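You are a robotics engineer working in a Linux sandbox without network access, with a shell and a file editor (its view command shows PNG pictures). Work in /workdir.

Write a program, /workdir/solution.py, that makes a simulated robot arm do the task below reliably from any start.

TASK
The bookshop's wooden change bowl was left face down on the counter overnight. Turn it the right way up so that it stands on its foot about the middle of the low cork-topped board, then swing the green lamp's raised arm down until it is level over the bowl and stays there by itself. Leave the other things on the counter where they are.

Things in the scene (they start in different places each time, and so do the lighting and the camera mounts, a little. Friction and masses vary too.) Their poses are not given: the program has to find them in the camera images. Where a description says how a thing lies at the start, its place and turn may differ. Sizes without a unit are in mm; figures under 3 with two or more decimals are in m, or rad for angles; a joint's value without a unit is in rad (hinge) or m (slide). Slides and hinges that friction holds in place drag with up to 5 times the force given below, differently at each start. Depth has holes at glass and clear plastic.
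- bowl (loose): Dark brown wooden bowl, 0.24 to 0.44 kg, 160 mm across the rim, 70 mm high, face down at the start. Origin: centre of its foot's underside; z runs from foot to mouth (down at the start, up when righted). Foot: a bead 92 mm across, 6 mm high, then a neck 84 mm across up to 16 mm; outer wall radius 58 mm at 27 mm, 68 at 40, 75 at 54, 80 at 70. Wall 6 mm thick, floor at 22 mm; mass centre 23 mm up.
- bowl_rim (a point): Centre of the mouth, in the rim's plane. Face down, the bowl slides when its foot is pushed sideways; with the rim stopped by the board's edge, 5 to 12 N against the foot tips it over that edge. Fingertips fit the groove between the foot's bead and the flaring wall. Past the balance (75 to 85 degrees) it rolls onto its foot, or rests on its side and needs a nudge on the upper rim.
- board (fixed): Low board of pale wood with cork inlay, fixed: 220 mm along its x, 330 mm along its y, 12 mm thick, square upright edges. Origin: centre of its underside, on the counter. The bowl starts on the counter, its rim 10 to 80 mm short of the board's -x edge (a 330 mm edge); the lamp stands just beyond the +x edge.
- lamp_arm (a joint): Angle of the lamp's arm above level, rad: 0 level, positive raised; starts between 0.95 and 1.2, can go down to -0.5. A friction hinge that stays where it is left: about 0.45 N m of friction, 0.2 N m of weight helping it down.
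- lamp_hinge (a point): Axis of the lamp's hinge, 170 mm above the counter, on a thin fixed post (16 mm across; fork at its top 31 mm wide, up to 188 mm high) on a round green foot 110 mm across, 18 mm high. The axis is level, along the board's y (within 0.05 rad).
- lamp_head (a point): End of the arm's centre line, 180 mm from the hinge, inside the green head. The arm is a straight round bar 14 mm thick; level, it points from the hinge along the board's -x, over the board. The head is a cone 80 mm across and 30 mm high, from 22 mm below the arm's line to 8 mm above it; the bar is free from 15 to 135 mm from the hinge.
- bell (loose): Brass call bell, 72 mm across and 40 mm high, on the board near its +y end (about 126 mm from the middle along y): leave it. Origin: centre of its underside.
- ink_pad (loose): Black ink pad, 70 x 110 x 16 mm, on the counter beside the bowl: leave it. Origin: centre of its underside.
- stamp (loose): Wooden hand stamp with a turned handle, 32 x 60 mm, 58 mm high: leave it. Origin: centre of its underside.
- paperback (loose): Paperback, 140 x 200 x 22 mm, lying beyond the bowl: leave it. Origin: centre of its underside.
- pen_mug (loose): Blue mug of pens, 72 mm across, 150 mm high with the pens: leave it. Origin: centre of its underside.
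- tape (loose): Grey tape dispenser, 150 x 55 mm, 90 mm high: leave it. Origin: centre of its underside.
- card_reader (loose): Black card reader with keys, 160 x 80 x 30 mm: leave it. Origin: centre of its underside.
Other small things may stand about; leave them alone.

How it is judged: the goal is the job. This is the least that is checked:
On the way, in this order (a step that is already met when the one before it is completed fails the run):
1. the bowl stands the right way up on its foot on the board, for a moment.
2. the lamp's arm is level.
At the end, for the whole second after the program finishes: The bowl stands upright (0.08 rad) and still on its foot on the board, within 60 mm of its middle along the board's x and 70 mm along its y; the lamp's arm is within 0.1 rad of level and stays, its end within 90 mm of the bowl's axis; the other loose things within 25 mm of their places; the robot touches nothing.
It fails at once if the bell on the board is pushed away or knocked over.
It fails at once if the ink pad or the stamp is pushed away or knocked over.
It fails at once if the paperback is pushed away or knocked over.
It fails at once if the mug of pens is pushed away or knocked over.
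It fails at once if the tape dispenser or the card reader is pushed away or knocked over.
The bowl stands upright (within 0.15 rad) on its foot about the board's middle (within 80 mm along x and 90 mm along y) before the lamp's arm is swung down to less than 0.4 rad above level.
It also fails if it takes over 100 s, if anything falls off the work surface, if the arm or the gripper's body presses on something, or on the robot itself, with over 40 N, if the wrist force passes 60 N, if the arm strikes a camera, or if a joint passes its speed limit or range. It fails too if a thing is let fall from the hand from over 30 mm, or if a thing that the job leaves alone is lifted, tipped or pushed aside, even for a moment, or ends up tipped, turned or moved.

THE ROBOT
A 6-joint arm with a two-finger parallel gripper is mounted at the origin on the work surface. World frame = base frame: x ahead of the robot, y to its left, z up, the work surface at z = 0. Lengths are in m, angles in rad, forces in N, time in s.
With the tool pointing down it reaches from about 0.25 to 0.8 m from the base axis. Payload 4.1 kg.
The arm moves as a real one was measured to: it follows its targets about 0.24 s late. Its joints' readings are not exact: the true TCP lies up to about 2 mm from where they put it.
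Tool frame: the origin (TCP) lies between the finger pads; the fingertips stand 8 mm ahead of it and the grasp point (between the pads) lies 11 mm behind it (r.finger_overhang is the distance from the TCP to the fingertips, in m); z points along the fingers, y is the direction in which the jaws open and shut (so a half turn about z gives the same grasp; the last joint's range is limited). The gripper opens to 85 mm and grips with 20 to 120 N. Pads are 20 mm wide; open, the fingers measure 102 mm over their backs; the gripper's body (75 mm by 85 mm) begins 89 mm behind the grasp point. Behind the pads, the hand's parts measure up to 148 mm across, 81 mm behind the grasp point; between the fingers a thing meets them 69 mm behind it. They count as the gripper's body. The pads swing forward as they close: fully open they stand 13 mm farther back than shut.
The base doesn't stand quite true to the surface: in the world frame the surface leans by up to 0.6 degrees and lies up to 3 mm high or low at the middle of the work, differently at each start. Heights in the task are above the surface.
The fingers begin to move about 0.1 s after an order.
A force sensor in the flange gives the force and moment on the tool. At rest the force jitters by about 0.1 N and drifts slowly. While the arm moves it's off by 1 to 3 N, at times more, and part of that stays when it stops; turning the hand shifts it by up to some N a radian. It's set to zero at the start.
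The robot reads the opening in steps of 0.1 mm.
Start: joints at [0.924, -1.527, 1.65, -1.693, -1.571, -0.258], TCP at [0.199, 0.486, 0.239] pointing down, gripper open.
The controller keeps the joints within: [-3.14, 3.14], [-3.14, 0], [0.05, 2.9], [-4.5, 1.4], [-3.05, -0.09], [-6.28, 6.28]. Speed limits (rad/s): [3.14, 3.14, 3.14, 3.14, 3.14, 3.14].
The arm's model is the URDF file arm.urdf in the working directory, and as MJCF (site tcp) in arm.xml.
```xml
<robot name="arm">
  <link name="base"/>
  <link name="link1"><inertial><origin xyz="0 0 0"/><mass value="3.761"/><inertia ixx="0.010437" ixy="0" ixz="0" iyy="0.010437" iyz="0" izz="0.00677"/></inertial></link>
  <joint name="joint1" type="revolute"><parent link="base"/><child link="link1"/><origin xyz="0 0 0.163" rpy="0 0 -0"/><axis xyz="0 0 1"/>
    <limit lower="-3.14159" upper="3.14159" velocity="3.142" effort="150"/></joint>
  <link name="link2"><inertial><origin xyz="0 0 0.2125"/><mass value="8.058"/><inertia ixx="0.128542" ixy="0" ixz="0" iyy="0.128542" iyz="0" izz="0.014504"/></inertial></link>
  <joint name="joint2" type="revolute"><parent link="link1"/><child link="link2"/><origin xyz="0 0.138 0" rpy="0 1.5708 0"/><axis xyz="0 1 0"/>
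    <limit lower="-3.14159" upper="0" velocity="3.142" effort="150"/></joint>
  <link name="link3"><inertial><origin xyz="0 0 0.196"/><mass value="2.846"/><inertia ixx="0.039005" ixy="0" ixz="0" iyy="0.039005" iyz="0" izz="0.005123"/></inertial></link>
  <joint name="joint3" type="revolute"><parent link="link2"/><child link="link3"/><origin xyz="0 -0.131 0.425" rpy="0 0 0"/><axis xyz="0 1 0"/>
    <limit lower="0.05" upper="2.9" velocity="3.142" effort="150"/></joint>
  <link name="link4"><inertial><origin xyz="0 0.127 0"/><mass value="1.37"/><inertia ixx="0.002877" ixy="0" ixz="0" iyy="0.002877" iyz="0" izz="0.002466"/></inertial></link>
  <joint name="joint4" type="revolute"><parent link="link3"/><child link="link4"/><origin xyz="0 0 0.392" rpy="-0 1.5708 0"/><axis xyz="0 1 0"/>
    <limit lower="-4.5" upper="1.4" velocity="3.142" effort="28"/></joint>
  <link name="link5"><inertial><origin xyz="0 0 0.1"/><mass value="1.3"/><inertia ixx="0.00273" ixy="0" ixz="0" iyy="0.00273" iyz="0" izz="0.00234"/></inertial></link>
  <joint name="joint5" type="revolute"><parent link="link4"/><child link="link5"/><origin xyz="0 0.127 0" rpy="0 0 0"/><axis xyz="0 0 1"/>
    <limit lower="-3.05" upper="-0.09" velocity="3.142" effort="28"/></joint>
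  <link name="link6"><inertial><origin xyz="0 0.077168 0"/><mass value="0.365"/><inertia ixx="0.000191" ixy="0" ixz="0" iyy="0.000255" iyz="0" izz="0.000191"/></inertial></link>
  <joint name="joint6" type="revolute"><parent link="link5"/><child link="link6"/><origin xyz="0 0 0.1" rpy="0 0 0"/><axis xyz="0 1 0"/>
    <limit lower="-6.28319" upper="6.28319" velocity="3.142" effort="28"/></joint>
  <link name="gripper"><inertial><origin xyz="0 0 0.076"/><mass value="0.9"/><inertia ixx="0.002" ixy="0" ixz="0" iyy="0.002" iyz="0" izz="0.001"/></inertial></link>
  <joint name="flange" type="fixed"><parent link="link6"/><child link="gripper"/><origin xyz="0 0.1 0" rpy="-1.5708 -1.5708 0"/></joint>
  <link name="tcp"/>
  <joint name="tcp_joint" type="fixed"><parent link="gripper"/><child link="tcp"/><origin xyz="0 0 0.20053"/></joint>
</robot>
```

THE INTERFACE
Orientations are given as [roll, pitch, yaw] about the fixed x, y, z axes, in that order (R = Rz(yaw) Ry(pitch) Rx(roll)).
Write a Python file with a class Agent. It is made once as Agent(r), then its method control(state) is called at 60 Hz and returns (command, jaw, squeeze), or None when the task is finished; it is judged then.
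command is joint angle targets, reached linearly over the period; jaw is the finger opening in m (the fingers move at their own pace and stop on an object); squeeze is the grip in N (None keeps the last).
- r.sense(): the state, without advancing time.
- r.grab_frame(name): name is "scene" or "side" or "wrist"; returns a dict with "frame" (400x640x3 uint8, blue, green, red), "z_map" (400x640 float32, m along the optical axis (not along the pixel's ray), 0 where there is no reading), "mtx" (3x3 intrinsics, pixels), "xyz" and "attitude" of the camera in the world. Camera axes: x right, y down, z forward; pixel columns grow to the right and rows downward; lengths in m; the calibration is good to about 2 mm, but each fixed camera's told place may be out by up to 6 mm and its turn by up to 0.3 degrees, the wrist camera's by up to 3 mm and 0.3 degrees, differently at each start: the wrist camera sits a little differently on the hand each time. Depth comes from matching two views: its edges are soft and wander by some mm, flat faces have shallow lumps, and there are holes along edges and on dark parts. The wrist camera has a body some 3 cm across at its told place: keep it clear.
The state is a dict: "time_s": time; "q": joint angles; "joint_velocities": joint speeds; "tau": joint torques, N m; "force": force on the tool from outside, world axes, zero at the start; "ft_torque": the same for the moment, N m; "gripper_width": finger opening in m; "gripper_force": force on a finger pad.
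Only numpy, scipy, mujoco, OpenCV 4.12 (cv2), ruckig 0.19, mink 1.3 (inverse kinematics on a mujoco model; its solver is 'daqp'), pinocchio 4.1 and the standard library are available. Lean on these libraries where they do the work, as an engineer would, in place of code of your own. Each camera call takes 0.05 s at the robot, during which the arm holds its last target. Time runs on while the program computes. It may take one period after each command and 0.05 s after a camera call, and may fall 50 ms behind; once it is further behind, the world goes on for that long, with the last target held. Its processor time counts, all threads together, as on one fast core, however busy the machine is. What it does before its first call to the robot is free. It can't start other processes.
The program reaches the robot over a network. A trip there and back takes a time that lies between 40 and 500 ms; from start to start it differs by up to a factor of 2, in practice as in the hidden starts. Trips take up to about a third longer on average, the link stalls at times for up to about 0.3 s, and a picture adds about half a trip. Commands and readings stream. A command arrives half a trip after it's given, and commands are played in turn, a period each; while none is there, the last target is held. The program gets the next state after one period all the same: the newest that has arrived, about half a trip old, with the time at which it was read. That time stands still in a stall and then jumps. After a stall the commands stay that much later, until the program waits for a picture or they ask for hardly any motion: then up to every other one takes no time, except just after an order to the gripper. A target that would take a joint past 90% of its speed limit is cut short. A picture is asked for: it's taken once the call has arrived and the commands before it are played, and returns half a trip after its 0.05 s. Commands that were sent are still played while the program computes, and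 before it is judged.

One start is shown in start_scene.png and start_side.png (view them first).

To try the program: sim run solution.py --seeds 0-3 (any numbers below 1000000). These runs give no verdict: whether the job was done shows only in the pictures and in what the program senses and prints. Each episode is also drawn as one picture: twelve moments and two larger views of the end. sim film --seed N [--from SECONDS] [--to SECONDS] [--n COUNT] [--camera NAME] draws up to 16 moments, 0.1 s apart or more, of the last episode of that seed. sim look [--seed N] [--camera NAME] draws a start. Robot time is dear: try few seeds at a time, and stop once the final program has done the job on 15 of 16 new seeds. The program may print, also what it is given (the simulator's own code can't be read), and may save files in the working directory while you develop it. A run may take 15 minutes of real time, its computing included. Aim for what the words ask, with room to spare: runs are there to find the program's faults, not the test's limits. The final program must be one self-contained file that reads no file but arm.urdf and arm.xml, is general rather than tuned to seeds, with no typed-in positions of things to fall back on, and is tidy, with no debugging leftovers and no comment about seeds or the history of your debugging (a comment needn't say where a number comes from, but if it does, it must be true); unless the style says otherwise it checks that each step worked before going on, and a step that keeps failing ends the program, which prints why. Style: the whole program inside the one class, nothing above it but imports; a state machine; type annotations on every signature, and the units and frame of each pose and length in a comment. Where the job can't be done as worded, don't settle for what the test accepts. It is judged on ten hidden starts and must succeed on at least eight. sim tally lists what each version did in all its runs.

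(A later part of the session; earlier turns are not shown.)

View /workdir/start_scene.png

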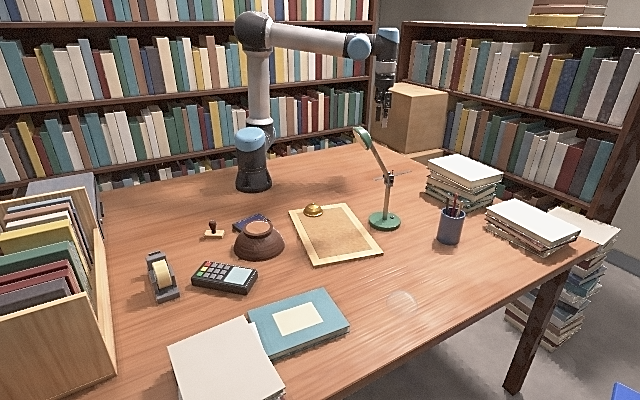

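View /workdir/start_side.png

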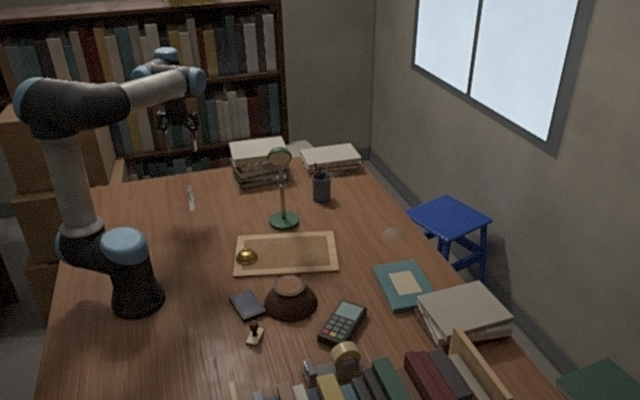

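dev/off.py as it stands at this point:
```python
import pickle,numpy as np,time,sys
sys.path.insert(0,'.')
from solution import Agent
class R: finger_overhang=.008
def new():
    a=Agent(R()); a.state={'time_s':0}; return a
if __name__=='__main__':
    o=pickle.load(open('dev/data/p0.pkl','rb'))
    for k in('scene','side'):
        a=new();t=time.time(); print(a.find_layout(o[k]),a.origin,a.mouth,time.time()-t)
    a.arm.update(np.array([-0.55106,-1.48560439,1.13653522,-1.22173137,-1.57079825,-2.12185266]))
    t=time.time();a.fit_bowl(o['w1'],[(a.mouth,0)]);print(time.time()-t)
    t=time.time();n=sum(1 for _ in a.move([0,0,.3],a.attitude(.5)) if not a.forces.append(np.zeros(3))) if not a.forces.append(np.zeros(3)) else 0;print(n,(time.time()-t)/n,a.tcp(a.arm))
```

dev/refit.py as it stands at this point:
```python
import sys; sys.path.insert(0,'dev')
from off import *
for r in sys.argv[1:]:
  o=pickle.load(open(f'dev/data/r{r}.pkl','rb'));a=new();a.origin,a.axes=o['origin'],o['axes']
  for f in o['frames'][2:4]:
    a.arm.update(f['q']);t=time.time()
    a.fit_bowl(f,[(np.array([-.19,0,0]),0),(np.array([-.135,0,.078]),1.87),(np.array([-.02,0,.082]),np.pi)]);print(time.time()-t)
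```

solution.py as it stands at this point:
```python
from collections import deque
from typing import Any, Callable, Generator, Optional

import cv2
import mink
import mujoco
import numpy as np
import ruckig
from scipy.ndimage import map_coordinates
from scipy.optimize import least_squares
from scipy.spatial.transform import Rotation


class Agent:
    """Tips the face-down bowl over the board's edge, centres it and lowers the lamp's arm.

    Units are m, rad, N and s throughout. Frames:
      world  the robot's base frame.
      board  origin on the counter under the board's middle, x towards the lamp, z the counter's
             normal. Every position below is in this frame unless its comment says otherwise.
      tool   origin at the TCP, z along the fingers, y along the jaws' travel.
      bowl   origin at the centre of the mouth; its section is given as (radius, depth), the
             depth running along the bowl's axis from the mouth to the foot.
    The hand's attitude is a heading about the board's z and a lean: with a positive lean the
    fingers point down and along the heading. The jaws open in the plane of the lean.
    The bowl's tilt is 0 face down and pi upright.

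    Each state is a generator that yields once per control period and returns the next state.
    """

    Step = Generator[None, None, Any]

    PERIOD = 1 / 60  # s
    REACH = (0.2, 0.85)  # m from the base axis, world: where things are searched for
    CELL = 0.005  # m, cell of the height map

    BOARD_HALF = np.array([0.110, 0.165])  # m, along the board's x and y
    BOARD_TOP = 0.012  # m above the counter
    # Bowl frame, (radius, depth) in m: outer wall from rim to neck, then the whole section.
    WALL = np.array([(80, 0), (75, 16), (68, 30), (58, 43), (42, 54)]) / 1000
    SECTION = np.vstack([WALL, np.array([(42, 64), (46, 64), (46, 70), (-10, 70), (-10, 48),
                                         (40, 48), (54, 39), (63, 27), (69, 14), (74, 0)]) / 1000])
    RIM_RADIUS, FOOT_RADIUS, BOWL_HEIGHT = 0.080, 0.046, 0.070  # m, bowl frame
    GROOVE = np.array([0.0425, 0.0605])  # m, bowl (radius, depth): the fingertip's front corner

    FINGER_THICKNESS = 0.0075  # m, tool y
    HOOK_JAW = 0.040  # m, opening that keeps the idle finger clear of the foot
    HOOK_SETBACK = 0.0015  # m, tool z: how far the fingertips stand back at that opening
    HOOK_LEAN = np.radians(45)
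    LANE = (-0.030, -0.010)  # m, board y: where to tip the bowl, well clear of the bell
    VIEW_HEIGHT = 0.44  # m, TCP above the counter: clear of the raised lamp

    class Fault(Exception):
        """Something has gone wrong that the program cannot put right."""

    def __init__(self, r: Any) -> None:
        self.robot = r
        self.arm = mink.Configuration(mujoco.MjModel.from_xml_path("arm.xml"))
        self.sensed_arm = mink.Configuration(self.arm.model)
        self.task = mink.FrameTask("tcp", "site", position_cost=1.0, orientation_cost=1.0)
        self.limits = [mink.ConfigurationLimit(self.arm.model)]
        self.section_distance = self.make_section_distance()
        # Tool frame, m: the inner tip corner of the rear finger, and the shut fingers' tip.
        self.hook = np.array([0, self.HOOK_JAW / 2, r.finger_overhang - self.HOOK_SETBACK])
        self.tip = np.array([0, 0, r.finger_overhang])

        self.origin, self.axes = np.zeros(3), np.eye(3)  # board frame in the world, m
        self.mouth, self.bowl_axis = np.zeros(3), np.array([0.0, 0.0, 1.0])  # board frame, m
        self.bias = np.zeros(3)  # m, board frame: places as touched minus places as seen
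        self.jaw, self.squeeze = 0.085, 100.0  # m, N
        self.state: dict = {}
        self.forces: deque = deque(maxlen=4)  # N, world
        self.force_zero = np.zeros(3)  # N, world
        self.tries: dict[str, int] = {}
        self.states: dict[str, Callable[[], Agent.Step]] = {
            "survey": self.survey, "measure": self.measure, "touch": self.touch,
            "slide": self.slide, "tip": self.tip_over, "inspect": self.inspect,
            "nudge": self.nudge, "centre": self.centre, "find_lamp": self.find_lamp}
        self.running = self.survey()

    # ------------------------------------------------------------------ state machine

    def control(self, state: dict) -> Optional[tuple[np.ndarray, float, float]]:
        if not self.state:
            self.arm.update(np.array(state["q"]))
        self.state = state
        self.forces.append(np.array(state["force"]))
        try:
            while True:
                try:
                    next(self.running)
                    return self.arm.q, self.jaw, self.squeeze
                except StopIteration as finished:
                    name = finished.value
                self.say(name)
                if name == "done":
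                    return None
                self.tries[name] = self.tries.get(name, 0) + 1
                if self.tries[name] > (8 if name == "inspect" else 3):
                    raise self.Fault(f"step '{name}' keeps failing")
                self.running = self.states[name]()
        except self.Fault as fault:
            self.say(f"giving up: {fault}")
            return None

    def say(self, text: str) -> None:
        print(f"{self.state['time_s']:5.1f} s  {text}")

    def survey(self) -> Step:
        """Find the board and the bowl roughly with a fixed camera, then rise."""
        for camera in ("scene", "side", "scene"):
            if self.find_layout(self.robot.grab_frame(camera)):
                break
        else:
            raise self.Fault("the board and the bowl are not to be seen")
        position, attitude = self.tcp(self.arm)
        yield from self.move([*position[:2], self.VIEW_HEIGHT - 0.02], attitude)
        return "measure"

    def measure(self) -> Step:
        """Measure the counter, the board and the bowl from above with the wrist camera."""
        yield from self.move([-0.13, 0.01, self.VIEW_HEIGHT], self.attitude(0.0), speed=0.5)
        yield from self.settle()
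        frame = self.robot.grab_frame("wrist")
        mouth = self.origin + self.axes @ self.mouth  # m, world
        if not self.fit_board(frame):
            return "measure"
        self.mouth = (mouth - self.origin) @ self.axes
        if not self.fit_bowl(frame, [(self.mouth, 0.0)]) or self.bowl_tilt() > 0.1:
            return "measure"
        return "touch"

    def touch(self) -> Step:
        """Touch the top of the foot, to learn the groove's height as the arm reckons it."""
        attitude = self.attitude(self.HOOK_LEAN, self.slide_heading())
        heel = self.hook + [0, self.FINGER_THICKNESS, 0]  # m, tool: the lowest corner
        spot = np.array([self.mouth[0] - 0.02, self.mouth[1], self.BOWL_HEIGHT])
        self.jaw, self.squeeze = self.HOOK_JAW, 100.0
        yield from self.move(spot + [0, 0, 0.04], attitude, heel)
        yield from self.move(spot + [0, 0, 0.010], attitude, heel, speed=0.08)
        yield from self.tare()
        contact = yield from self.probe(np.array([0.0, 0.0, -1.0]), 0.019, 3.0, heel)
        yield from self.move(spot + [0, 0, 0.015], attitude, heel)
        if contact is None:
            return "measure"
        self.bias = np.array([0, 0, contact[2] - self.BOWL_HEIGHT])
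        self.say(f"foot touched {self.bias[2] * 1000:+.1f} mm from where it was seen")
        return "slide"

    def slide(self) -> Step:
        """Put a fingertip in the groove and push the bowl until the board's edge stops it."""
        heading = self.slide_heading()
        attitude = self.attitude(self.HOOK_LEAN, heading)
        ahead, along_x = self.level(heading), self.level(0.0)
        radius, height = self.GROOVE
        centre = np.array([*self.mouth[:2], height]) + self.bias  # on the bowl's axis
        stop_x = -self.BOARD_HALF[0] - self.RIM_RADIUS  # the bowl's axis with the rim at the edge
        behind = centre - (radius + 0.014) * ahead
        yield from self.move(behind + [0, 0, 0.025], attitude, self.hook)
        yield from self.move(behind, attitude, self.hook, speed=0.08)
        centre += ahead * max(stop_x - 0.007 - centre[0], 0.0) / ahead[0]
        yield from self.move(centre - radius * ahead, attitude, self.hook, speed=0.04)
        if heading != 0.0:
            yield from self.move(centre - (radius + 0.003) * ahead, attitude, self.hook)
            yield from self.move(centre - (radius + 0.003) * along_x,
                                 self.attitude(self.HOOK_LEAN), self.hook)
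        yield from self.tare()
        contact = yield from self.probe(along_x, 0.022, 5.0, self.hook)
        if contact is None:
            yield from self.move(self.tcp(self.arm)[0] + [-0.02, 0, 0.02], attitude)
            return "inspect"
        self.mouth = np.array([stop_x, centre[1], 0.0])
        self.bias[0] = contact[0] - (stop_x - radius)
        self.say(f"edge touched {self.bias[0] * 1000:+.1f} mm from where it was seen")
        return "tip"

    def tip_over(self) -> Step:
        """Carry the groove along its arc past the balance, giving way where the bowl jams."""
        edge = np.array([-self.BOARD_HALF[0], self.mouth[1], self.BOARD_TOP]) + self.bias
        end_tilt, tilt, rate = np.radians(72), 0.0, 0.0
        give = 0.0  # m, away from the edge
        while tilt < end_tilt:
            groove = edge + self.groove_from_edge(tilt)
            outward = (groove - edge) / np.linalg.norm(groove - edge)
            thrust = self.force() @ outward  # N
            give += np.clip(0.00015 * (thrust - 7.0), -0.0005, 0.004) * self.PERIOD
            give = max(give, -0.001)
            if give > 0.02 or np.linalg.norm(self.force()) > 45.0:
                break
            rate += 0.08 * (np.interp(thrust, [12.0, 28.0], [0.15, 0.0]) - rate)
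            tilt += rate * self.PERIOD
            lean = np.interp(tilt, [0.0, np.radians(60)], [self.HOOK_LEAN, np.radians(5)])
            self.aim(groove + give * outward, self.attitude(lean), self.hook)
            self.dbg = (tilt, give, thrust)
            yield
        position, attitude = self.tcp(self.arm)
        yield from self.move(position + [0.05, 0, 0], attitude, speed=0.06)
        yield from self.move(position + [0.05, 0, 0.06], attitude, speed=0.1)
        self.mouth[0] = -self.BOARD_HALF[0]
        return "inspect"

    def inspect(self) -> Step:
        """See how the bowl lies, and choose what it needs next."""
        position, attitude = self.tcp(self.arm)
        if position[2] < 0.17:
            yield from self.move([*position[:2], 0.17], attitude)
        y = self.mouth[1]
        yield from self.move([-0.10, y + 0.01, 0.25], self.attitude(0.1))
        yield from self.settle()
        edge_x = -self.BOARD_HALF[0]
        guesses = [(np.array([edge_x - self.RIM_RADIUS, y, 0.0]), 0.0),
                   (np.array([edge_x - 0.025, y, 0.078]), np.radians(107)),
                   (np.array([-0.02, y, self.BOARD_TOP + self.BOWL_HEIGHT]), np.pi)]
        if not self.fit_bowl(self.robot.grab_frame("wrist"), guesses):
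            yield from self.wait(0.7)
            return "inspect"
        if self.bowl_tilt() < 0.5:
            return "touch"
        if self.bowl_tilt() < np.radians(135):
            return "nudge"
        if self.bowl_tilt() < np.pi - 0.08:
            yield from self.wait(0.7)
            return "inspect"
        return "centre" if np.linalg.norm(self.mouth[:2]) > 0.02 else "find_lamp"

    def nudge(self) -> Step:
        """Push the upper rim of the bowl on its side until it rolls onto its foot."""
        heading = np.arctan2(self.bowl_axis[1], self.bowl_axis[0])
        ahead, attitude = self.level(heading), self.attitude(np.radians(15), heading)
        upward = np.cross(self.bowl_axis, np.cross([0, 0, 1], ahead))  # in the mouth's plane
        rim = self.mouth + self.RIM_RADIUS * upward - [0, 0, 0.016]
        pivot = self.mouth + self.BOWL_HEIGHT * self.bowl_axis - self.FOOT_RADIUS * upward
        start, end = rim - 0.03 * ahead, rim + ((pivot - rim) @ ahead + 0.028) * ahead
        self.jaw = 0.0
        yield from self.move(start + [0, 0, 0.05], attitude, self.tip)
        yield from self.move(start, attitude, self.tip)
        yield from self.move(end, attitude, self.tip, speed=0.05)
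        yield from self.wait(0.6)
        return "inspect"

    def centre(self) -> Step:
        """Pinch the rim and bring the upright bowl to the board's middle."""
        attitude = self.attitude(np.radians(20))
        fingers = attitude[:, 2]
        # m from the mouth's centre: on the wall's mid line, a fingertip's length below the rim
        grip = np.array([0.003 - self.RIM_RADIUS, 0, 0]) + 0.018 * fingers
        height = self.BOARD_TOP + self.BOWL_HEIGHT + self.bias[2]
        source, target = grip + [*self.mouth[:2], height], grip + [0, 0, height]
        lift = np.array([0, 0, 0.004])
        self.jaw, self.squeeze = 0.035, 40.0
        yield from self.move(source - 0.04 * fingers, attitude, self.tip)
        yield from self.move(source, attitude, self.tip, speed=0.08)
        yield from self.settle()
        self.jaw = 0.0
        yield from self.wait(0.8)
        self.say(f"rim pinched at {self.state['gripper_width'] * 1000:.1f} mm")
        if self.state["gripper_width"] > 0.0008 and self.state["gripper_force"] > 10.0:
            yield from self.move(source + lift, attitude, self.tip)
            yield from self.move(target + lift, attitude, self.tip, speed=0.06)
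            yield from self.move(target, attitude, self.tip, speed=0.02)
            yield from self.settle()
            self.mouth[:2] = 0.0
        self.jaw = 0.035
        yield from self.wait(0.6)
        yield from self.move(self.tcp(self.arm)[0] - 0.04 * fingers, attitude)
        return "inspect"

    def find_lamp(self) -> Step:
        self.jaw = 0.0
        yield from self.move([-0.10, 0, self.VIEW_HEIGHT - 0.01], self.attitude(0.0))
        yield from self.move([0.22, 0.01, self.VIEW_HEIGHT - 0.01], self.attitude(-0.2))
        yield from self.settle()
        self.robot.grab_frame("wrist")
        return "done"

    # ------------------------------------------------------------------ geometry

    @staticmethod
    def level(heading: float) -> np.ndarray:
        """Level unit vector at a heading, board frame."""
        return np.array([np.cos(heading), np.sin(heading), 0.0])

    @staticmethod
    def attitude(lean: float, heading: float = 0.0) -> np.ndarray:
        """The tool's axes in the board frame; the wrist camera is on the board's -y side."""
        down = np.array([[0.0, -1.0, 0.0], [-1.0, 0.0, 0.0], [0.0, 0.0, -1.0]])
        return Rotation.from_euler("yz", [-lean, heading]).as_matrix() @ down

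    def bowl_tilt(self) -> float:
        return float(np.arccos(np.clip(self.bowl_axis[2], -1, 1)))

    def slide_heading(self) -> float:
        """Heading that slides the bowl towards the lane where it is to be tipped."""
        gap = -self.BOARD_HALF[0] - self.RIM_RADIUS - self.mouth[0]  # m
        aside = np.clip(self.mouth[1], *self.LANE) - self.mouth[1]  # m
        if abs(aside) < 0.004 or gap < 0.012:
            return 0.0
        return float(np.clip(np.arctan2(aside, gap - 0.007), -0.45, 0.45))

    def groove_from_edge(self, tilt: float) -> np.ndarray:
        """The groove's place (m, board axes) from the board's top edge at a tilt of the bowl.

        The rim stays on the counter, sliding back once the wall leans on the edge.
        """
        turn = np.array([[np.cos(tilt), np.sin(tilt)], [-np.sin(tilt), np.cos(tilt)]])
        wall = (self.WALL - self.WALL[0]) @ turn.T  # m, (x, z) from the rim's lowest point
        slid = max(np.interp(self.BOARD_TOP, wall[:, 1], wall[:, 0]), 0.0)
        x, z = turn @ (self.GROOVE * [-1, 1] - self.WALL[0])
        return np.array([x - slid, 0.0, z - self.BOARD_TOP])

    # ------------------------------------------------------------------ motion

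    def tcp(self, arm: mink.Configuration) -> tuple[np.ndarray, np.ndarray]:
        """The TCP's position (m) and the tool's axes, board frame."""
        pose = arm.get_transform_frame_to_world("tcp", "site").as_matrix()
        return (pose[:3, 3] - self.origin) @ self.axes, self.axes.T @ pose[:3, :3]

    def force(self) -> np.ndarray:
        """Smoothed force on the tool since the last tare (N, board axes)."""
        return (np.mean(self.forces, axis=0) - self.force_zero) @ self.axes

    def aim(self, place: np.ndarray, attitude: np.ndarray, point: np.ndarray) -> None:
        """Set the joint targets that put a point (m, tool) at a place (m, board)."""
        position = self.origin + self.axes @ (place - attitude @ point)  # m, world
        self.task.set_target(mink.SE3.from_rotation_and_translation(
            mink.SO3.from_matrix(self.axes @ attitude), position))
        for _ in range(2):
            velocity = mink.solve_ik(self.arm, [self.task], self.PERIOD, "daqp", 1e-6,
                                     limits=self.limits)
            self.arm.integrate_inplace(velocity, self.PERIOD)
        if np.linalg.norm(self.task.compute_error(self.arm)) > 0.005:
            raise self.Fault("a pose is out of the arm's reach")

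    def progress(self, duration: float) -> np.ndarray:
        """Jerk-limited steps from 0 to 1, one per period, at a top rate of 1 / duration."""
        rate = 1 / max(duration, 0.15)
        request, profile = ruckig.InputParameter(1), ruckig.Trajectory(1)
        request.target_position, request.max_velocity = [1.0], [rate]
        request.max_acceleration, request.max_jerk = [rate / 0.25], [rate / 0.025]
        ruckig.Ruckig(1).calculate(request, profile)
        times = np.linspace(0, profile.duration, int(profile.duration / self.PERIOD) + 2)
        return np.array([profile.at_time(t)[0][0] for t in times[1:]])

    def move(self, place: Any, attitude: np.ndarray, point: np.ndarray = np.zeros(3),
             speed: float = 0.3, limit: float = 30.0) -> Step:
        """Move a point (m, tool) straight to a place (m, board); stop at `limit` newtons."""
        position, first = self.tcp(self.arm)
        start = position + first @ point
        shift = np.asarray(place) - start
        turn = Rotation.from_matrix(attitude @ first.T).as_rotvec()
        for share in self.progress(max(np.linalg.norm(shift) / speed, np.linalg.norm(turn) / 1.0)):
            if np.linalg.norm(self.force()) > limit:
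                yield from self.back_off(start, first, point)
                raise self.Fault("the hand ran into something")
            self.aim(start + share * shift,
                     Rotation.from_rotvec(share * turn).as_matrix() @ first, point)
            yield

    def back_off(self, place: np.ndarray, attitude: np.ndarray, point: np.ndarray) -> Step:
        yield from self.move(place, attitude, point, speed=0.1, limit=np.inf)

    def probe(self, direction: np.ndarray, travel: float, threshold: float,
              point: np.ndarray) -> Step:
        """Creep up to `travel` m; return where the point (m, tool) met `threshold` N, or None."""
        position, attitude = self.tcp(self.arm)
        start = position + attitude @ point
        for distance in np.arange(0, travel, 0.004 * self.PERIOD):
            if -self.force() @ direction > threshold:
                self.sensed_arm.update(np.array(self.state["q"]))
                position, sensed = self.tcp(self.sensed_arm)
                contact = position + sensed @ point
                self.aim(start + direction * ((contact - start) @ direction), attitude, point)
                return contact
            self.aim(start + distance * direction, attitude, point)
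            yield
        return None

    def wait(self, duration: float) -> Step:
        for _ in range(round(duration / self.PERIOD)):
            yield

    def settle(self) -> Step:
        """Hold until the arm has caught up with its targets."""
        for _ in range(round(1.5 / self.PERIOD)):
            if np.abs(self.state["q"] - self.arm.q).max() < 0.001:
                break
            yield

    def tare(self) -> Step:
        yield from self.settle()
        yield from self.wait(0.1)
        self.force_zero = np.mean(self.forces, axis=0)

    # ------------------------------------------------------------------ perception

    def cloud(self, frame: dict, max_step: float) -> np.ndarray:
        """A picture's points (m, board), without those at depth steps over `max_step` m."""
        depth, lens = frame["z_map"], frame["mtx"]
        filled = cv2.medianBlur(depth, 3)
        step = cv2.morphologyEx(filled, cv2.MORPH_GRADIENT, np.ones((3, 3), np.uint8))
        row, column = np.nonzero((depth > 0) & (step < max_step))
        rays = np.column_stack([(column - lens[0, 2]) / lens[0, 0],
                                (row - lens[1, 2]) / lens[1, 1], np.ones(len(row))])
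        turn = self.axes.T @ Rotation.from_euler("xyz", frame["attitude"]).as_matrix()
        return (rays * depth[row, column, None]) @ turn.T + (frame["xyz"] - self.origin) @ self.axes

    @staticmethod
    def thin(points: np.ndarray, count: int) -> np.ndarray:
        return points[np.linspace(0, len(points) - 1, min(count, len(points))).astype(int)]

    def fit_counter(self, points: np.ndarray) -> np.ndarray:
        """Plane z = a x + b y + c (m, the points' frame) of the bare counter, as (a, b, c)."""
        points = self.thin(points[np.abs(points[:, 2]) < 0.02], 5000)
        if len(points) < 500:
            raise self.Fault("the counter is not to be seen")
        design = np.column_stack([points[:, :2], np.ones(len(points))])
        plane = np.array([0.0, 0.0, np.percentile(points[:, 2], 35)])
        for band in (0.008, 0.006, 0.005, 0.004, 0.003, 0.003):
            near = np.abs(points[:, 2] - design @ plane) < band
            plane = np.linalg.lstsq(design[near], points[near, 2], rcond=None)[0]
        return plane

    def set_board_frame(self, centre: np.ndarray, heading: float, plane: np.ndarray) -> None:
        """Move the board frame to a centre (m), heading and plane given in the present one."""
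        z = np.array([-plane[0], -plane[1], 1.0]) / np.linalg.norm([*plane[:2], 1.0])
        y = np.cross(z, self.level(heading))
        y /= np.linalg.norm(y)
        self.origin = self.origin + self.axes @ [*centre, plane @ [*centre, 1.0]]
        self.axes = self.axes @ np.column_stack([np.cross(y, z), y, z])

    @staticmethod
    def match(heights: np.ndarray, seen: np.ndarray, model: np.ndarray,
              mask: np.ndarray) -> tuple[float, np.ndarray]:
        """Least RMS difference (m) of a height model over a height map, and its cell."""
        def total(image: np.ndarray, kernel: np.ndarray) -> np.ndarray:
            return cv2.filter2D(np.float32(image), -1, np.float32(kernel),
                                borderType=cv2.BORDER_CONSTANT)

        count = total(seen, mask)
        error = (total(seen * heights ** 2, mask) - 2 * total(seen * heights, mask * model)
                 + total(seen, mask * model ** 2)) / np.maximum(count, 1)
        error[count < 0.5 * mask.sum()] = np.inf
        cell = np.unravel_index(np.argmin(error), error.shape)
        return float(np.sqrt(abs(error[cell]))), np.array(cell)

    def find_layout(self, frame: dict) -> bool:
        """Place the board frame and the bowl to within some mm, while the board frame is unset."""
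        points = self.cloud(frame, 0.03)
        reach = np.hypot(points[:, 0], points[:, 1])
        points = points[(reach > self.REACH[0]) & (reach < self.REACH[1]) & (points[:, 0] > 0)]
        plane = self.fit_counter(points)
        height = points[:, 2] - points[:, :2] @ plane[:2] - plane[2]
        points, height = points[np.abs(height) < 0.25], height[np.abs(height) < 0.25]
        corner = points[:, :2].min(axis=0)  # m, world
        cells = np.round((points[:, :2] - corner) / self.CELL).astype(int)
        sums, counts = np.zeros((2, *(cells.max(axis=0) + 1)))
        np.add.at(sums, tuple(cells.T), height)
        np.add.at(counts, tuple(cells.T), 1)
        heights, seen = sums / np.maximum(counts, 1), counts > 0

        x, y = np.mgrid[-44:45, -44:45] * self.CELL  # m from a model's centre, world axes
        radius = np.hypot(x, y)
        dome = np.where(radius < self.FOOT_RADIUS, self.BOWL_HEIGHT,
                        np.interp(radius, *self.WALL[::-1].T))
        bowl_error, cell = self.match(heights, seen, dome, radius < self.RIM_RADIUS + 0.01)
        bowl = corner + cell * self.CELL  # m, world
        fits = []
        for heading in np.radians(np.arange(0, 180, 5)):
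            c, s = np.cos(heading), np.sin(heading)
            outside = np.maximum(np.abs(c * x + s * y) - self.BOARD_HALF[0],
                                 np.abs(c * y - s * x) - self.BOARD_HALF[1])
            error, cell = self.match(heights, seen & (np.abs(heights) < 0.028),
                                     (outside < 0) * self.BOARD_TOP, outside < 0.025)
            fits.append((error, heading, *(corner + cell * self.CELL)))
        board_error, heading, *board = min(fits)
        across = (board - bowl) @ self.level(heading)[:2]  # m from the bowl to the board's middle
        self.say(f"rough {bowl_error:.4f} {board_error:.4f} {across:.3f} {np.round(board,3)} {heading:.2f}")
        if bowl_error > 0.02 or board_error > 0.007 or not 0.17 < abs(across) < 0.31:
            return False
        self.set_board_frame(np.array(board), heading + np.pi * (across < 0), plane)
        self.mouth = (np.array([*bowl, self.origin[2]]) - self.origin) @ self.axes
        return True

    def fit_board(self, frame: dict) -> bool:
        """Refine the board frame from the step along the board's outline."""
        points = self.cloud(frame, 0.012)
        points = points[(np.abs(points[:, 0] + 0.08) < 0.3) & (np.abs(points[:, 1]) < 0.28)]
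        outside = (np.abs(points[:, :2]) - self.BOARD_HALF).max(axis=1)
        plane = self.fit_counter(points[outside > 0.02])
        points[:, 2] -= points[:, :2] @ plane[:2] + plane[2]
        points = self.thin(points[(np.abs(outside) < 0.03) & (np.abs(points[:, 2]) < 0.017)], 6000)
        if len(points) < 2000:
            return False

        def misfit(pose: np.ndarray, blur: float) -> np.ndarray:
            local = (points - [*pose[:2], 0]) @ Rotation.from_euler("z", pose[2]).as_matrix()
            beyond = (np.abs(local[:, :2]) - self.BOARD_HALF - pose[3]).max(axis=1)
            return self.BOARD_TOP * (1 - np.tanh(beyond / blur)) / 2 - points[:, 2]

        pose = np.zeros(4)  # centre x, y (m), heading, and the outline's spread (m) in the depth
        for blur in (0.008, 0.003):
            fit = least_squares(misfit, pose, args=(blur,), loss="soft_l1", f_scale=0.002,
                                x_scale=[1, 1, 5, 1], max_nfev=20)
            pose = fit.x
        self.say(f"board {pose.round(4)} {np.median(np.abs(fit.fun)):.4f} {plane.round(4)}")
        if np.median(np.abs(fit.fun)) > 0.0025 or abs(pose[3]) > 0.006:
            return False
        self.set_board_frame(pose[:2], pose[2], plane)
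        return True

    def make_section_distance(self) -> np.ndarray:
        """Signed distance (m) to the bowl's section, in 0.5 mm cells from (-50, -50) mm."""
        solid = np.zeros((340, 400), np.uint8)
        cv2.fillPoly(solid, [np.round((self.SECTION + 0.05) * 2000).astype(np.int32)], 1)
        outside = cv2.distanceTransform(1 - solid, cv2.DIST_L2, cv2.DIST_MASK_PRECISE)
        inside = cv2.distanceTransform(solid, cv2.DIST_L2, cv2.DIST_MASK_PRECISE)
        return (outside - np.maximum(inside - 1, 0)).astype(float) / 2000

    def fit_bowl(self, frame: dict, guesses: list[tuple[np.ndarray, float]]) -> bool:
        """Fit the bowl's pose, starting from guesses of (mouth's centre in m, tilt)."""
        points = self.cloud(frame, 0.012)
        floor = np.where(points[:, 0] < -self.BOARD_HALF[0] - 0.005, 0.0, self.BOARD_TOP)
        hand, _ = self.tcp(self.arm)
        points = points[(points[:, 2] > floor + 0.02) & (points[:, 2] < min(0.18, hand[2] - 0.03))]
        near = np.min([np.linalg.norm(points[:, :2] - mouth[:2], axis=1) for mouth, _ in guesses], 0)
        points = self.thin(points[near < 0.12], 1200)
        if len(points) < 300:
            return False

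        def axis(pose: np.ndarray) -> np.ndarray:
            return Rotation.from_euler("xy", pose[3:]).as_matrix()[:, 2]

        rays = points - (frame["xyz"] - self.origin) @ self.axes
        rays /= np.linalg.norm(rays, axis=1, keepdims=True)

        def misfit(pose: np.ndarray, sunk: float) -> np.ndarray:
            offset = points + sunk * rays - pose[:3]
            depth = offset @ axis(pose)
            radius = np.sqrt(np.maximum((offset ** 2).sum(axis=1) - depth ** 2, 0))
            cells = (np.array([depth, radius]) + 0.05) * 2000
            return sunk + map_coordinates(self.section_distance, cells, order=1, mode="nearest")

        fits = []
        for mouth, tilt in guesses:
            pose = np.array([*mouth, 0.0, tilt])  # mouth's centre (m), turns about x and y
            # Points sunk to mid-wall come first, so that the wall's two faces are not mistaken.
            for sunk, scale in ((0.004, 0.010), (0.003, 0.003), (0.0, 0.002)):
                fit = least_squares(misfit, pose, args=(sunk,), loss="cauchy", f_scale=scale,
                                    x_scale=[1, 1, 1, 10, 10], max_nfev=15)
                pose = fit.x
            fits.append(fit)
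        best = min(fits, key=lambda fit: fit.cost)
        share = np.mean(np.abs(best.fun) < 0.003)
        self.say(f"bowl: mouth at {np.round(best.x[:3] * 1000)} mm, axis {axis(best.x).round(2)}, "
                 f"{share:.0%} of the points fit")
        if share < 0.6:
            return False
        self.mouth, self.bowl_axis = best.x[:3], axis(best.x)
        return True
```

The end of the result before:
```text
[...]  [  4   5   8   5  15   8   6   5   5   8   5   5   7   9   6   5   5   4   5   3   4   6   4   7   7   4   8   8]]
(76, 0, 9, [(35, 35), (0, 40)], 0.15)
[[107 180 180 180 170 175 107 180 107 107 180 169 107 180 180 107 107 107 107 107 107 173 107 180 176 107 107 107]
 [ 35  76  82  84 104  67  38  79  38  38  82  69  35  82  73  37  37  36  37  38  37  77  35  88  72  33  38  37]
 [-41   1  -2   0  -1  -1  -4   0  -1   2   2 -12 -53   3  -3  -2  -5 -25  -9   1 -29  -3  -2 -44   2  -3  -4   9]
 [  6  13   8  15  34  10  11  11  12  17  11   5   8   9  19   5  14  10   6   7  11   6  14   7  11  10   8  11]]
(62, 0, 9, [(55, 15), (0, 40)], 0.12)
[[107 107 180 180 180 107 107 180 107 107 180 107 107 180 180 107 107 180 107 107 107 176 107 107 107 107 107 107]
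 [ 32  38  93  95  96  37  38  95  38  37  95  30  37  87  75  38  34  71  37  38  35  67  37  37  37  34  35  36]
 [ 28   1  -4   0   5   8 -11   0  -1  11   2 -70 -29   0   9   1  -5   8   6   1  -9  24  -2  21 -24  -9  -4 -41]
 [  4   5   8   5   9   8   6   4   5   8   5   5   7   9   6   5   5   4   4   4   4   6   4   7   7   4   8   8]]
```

```bash
cd /workdir; python3 - <<'E'
s=open('solution.py').read()
def rep(a,b):
    global s
    assert s.count(a)==1,a
    s=s.replace(a,b)
def between(a,b,new):
    global s
    i=s.index(a);j=s.index(b,i); s=s[:i]+new+s[j:]
rep("""    FINGER_THICKNESS =""","""    HINGE_HEIGHT, LAMP_LENGTH, BAR_RADIUS = 0.170, 0.180, 0.007  # m, above the counter; arm; bar
    LEVER = 0.110  # m along the lamp's arm from its hinge: where the fingertips press

    FINGER_THICKNESS =""")
rep("""    VIEW_HEIGHT =""","""    CREEP_GAP = 0.009  # m, board x: the last stretch before the edge is felt for
    VIEW_HEIGHT =""")
rep("""        self.jaw, self.squeeze = 0.085""","""        self.hinge = np.zeros(3)  # m, board frame
        self.lamp_heading, self.lamp_angle = 0.0, 0.0  # rad: about the board's z; above level
        self.lamp_goal = 0.0  # rad, the angle the fingertips are sent to
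        self.jaw, self.squeeze = 0.085""")
rep('''"find_lamp": self.find_lamp}''','''"find_lamp": self.find_lamp,
            "lower_lamp": self.lower_lamp, "check_lamp": self.check_lamp}''')
rep("centre += ahead * max(stop_x - 0.007 - centre[0], 0.0) / ahead[0]","centre += ahead * (stop_x - self.CREEP_GAP - centre[0]) / ahead[0]")
rep("(radius + 0.014) * ahead","(radius + 0.016) * ahead")
rep("along_x, 0.022, 5.0","along_x, 0.025, 5.0")
rep("""            yield from self.move(self.tcp(self.arm)[0] + [-0.02, 0, 0.02], attitude)
""","")
rep("gap < 0.012:","gap < self.CREEP_GAP + 0.005:")
rep("gap - 0.007), -0.45","gap - self.CREEP_GAP), -0.45")
between("    def tip_over","    def nudge",'''    def tip_over(self) -> Step:
        """Carry the groove along its arc to the balance, giving way where the bowl binds."""
        edge = np.array([-self.BOARD_HALF[0], self.mouth[1], self.BOARD_TOP]) + self.bias
        tilt, rate, jammed = 0.0, 0.0, False  # rad, rad/s
        give = 0.0  # m, away from the edge
        while 0.0 <= tilt < np.radians(72):
            groove = edge + self.groove_from_edge(tilt)
            outward = (groove - edge) / np.linalg.norm(groove - edge)
            thrust = self.force() @ outward  # N
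            give += np.clip(0.00015 * (thrust - 7.0), -0.0005, 0.004) * self.PERIOD
            give = max(give, -0.001)
            jammed = jammed or give > 0.015 or np.linalg.norm(self.force()) > 40.0
            wanted = -0.3 if jammed else np.interp(thrust, [12.0, 28.0], [0.15, 0.0])
            rate += 0.08 * (wanted - rate)
            tilt += rate * self.PERIOD
            lean = np.interp(tilt, [0.0, np.radians(60)], [self.HOOK_LEAN, np.radians(5)])
            self.aim(groove + give * outward, self.attitude(lean), self.hook)
            yield
        if jammed:
            self.say("the bowl jammed and was set down again")
            return "inspect"
        # A level stroke draws the foot past the balance and keeps ahead of the falling wall.
        position, attitude = self.tcp(self.arm)
        yield from self.move(position + [0.05, 0, 0], attitude, speed=0.08)
        yield from self.move(position + [0.05, 0, 0.06], attitude, speed=0.1)
        return "inspect"

    def inspect(self) -> Step:
        """See how the bowl lies, and choose what it needs next."""
        position, attitude = self.tcp(self.arm)
        if position[2] < 0.18:
            yield from self.move(position - 0.04 * attitude[:, 2], attitude, speed=0.15)
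            position, _ = self.tcp(self.arm)
            yield from self.move([*position[:2], max(position[2], 0.18)], attitude)
        yield from self.move([-0.10, self.mouth[1] + 0.01, 0.25], self.attitude(0.1))
        yield from self.settle()
        if not self.fit_bowl(self.robot.grab_frame("wrist"), np.array([-0.10, 0.0]), 0.22):
            yield from self.wait(0.7)
            return "inspect"
        tilt = self.bowl_tilt()
        if tilt < 0.1:
            return "touch"
        if 1.0 < tilt < 2.3:
            return "nudge"
        if tilt < np.pi - 0.2:  # neither on its rim, its side nor its foot: still rocking
            yield from self.wait(0.7)
            return "inspect"
        on_board = abs(self.mouth[2] - self.BOARD_TOP - self.BOWL_HEIGHT) < 0.007
        if on_board and tilt > np.pi - 0.06 and np.linalg.norm(self.mouth[:2]) < 0.02:
            return "find_lamp"
        return "centre"

''')
between("    def centre","    # ------------------------------------------------------------------ geometry",'''    def centre(self) -> Step:
        """Pinch the rim and bring the upright bowl to the board's middle."""
        level_hand = self.attitude(np.radians(20))  # the fingers lie along the wall
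        # m from the mouth's centre of a level bowl: on the wall's mid line, 18 mm below the rim
        grip = np.array([0.003 - self.RIM_RADIUS, 0, 0]) + 0.018 * level_hand[:, 2]
        askew = Rotation.from_rotvec(np.cross([0, 0, -1], self.bowl_axis)).as_matrix()
        attitude = askew @ level_hand
        source = self.mouth + askew @ grip + self.bias
        target = grip + [0, 0, self.BOARD_TOP + self.BOWL_HEIGHT] + self.bias
        lift = np.array([0, 0, 0.007])
        self.jaw, self.squeeze = 0.035, 40.0
        yield from self.move(source - 0.045 * attitude[:, 2], attitude, self.tip)
        yield from self.move(source, attitude, self.tip, speed=0.06)
        yield from self.settle()
        self.jaw = 0.0
        yield from self.wait(0.9)
        if self.state["gripper_width"] > 0.0008 and self.state["gripper_force"] > 10.0:
            yield from self.move([*source[:2], target[2]] + lift, level_hand, self.tip, speed=0.03)
            yield from self.move(target + lift, level_hand, self.tip, speed=0.05)
            yield from self.move(target + [0, 0, 0.001], level_hand, self.tip, speed=0.02)
            yield from self.settle()
            self.mouth[:2] = 0.0
        else:
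            self.say("the fingers missed the rim")
        self.jaw = 0.035
        yield from self.wait(0.6)
        return "inspect"

    def find_lamp(self) -> Step:
        """Rise over the lamp and measure its hinge and its arm."""
        self.jaw, self.squeeze = 0.0, 60.0
        position, attitude = self.tcp(self.arm)
        yield from self.move([*position[:2], self.VIEW_HEIGHT], attitude)
        yield from self.move([0.23, 0.01, self.VIEW_HEIGHT], self.attitude(-0.25))
        yield from self.settle()
        return "lower_lamp" if self.fit_lamp(self.robot.grab_frame("wrist")) else "find_lamp"

    def lower_lamp(self) -> Step:
        """Press on top of the bar with the shut fingertips and follow it down to level."""
        first = self.lamp_angle + 0.1
        yield from self.move(*self.lamp_press(first, 0.03), self.tip)
        yield from self.move(*self.lamp_press(first), self.tip, speed=0.06)
        for share in self.progress((first - self.lamp_goal) / 0.22):
            if np.linalg.norm(self.force()) > 40.0:
                self.say("the lamp's arm resists")
                break
            angle = first + share * (self.lamp_goal - first)
            self.aim(*self.lamp_press(angle), self.tip)
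            yield
        else:
            yield from self.wait(0.7)
        position, attitude = self.tcp(self.arm)
        yield from self.move(position - 0.04 * attitude[:, 2], attitude, speed=0.1, limit=np.inf)
        return "check_lamp"

    def check_lamp(self) -> Step:
        """See that the lamp's arm, left alone, is level and ends over the bowl."""
        position, _ = self.tcp(self.arm)
        yield from self.move([self.hinge[0] - 0.06, self.hinge[1] + 0.02, position[2] + 0.07],
                             self.attitude(-0.1))
        yield from self.settle()
        if not self.fit_lamp_angle(self.robot.grab_frame("wrist")):
            return "check_lamp"
        if self.lamp_angle > 0.035:
            if self.lamp_angle < 0.15:
                self.lamp_goal = max(self.lamp_goal - 0.8 * self.lamp_angle, -0.1)
            return "lower_lamp"
        if self.lamp_angle < -0.08:
            raise self.Fault("the lamp's arm has gone below level")
        end = self.hinge - self.LAMP_LENGTH * self.level(self.lamp_heading)
        apart = np.linalg.norm((end - self.mouth)[:2])  # m
        if apart > 0.08:
            raise self.Fault("the lamp's head is not over the bowl")
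        self.say(f"the lamp's head is {apart * 1000:.0f} mm from the bowl's axis")
        return "done"

''')
rep('''    # ------------------------------------------------------------------ motion
''','''    @staticmethod
    def lamp_axes(angle: float, heading: float) -> np.ndarray:
        """Board-frame columns: from the lamp's head to its hinge, the hinge's axis, bar's top."""
        return Rotation.from_euler("yz", [angle, heading]).as_matrix()

    def lamp_press(self, angle: float, gap: float = 0.0) -> tuple[np.ndarray, np.ndarray]:
        """Fingertips' place (m, board) and attitude, `gap` m off the bar at an angle of it."""
        lean = -0.6 * angle
        above = self.BAR_RADIUS + self.FINGER_THICKNESS * abs(np.sin(angle + lean)) + gap
        place = self.hinge + self.lamp_axes(angle, self.lamp_heading) @ [-self.LEVER, 0, above]
        return place + self.bias, self.attitude(lean, self.lamp_heading)

    # ------------------------------------------------------------------ motion
''')
rep("yield from self.back_off(start, first, point)","yield from self.move(start, first, point, speed=0.1, limit=np.inf)")
between("    def back_off","    def probe","")
rep('''        self.say(f"rough {bowl_error:.4f} {board_error:.4f} {across:.3f} {np.round(board,3)} {heading:.2f}")
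''','')
rep('''        self.say(f"board {pose.round(4)} {np.median(np.abs(fit.fun)):.4f} {plane.round(4)}")
''','')
rep('''        self.mouth = (mouth - self.origin) @ self.axes
        if not self.fit_bowl(frame, [(self.mouth, 0.0)]) or self.bowl_tilt() > 0.1:''','''        about = ((mouth - self.origin) @ self.axes)[:2]
        if not self.fit_bowl(frame, about, 0.09) or self.bowl_tilt() > 0.1:''')
between("    def fit_bowl","        def axis(",'''    def fit_bowl(self, frame: dict, about: np.ndarray, within: float) -> bool:
        """Fit the pose of the bowl, which lies `within` m of `about` (x, y in m, board)."""
        points = self.cloud(frame, 0.012)
        floor = np.where(points[:, 0] < -self.BOARD_HALF[0] - 0.005, 0.0, self.BOARD_TOP)
        points = points[(points[:, 2] > floor + 0.02) & (points[:, 2] < 0.18)]
        top = points[(points[:, 2] > 0.062) & (np.linalg.norm(points[:, :2] - about, axis=1) < within)]
        if len(top) < 200:
            return False
        x, y = np.percentile(top[:, :2], [3, 97], axis=0).mean(axis=0)  # m
        points = self.thin(points[np.linalg.norm(points[:, :2] - [x, y], axis=1) < 0.095], 1200)
        guesses = [([x, y, 0.0], 0.0),  # (mouth's centre in m, tilt)
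                   ([x - 0.03, y, self.RIM_RADIUS], np.radians(105)),
                   ([x, y, self.BOARD_TOP + self.BOWL_HEIGHT], np.pi)]

''')
between('''        share = np.mean(np.abs(best.fun)''','''        return True''','''        if np.mean(np.abs(best.fun) < 0.003) < 0.7:
            self.say("the bowl's pose is not clear")
            return False
        self.mouth, self.bowl_axis = best.x[:3], axis(best.x)
        self.say(f"bowl: mouth at {np.round(self.mouth * 1000)} mm, "
                 f"tilt {np.degrees(self.bowl_tilt()):.0f} degrees")
''')
s+='''
    def lamp_points(self, frame: dict) -> np.ndarray:
        """Points (m, board) of the lamp above its post: beyond the board, below the hand."""
        points = self.cloud(frame, 0.012)
        hand, _ = self.tcp(self.arm)
        return points[(points[:, 2] > self.HINGE_HEIGHT - 0.05) & (points[:, 2] < hand[2] - 0.035)
                      & (np.abs(points[:, 0] - 0.12) < 0.16) & (np.abs(points[:, 1]) < 0.09)]

    def bar_misfit(self, points: np.ndarray, hinge: np.ndarray, angle: float,
                   heading: float) -> np.ndarray:
        """Distance (m) of points from the bar's surface, for a hinge (m, board) and angles."""
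        local = (points - hinge) @ self.lamp_axes(angle, heading)
        return np.hypot(local[:, 1], local[:, 2]) - self.BAR_RADIUS

    def bar_points(self, points: np.ndarray, hinge: np.ndarray) -> tuple[np.ndarray, float]:
        """The points (m, board) on the bar's free length, and the angle they suggest."""
        offset = points - hinge
        radius = np.hypot(offset[:, 0], offset[:, 2])
        free = (radius > 0.035) & (radius < 0.125) & (np.abs(offset[:, 1]) < 0.025)
        free &= offset[:, 0] < 0.2 * offset[:, 2]
        if free.sum() < 100:
            return points[:0], 0.0
        angles = np.arctan2(offset[free, 2], -offset[free, 0]) - self.BAR_RADIUS / radius[free]
        return self.thin(points[free], 1000), float(np.median(angles))

    def fit_lamp(self, frame: dict) -> bool:
        """Fit the hinge and the raised arm."""
        points = self.lamp_points(frame)
        fork = points[np.abs(points[:, 2] - self.HINGE_HEIGHT - 0.005) < 0.015]
        if len(fork) < 30:
            return False
        bar, angle = self.bar_points(points, np.array([*np.median(fork[:, :2], axis=0),
                                                       self.HINGE_HEIGHT]))
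        if len(bar) == 0:
            return False

        def misfit(pose: np.ndarray) -> np.ndarray:
            hinge = np.array([*pose[:2], self.HINGE_HEIGHT])
            return np.append(self.bar_misfit(bar, hinge, *pose[2:]), 0.03 * pose[3])

        pose = [*np.median(fork[:, :2], axis=0), angle, 0.0]  # hinge x, y (m), angle, heading
        fit = least_squares(misfit, pose, loss="soft_l1", f_scale=0.001, x_scale=[1, 1, 10, 10])
        if np.median(np.abs(fit.fun)) > 0.002 or not 0.7 < fit.x[2] < 1.4:
            return False
        self.hinge = np.array([*fit.x[:2], self.HINGE_HEIGHT])
        self.lamp_angle, self.lamp_heading = fit.x[2], np.clip(fit.x[3], -0.05, 0.05)
        self.say(f"lamp: hinge at {np.round(self.hinge * 1000)} mm, arm at {self.lamp_angle:.2f} rad")
        return True

    def fit_lamp_angle(self, frame: dict) -> bool:
        """Fit the arm's angle about the known hinge."""
        bar, angle = self.bar_points(self.lamp_points(frame), self.hinge)
        if len(bar) == 0:
            return False

        def misfit(pose: np.ndarray) -> np.ndarray:
            return self.bar_misfit(bar, self.hinge + [0, pose[1], 0], pose[0], self.lamp_heading)

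        pose = [angle, 0.0]  # angle, sideways shift (m, board y)
        fit = least_squares(misfit, pose, loss="soft_l1", f_scale=0.001, x_scale=[10, 1])
        if np.median(np.abs(fit.fun)) > 0.002:
            return False
        self.lamp_angle = fit.x[0]
        self.say(f"lamp: arm at {self.lamp_angle:+.3f} rad")
        return True
'''
open('solution.py','w').write(s)
E
cat > dev/refit.py <<'E'
import sys; sys.path.insert(0,'dev')
from off import *
for r in sys.argv[1:]:
  o=pickle.load(open(f'dev/data/r{r}.pkl','rb'));a=new();a.origin,a.axes=o['origin'],o['axes']
  for i,f in enumerate(o['frames'][1:]):
    a.arm.update(f['q']);t=time.time();p,_=a.tcp(a.arm)
    if p[0]>.2: print(a.fit_lamp(f),a.lamp_heading,a.fit_lamp_angle(f))
    elif p[0]>0: print(a.fit_lamp_angle(f))
    else: a.fit_bowl(f,np.array([-.1,0]) if i else f['mouth'][:2],.22 if i else .09)
E
python3 dev/refit.py 1 2 3
```

```text
  0.0 s  bowl: mouth at [-234.  -24.    1.] mm, tilt 0 degrees
  0.0 s  bowl: mouth at [-157.    2.   77.] mm, tilt 106 degrees
  0.0 s  bowl: mouth at [-47.  -6.  83.] mm, tilt 180 degrees
  0.0 s  bowl: mouth at [-48.  -4.  83.] mm, tilt 180 degrees
  0.0 s  bowl: mouth at [-48.  -3.  83.] mm, tilt 180 degrees
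  0.0 s  bowl: mouth at [-48.  -3.  83.] mm, tilt 180 degrees
  0.0 s  bowl: mouth at [-219.  -20.    0.] mm, tilt 1 degrees
  0.0 s  bowl: mouth at [-146.  -15.   75.] mm, tilt 106 degrees
  0.0 s  bowl: mouth at [-37. -19.  82.] mm, tilt 180 degrees
  0.0 s  bowl: mouth at [-3.  1. 82.] mm, tilt 180 degrees
  0.0 s  lamp: hinge at [190.  -2. 170.] mm, arm at 1.15 rad
  0.0 s  lamp: arm at +1.150 rad
True -0.0364135385744332 True
  0.0 s  bowl: mouth at [-239.   19.    0.] mm, tilt 0 degrees
  0.0 s  bowl: mouth at [-155.    4.   75.] mm, tilt 106 degrees
  0.0 s  bowl: mouth at [-26. -15.  82.] mm, tilt 180 degrees
  0.0 s  bowl: mouth at [-3.  5. 82.] mm, tilt 179 degrees
  0.0 s  lamp: hinge at [190. -14. 170.] mm, arm at 1.15 rad
  0.0 s  lamp: arm at +1.150 rad
True 0.015833177993995078 True
```

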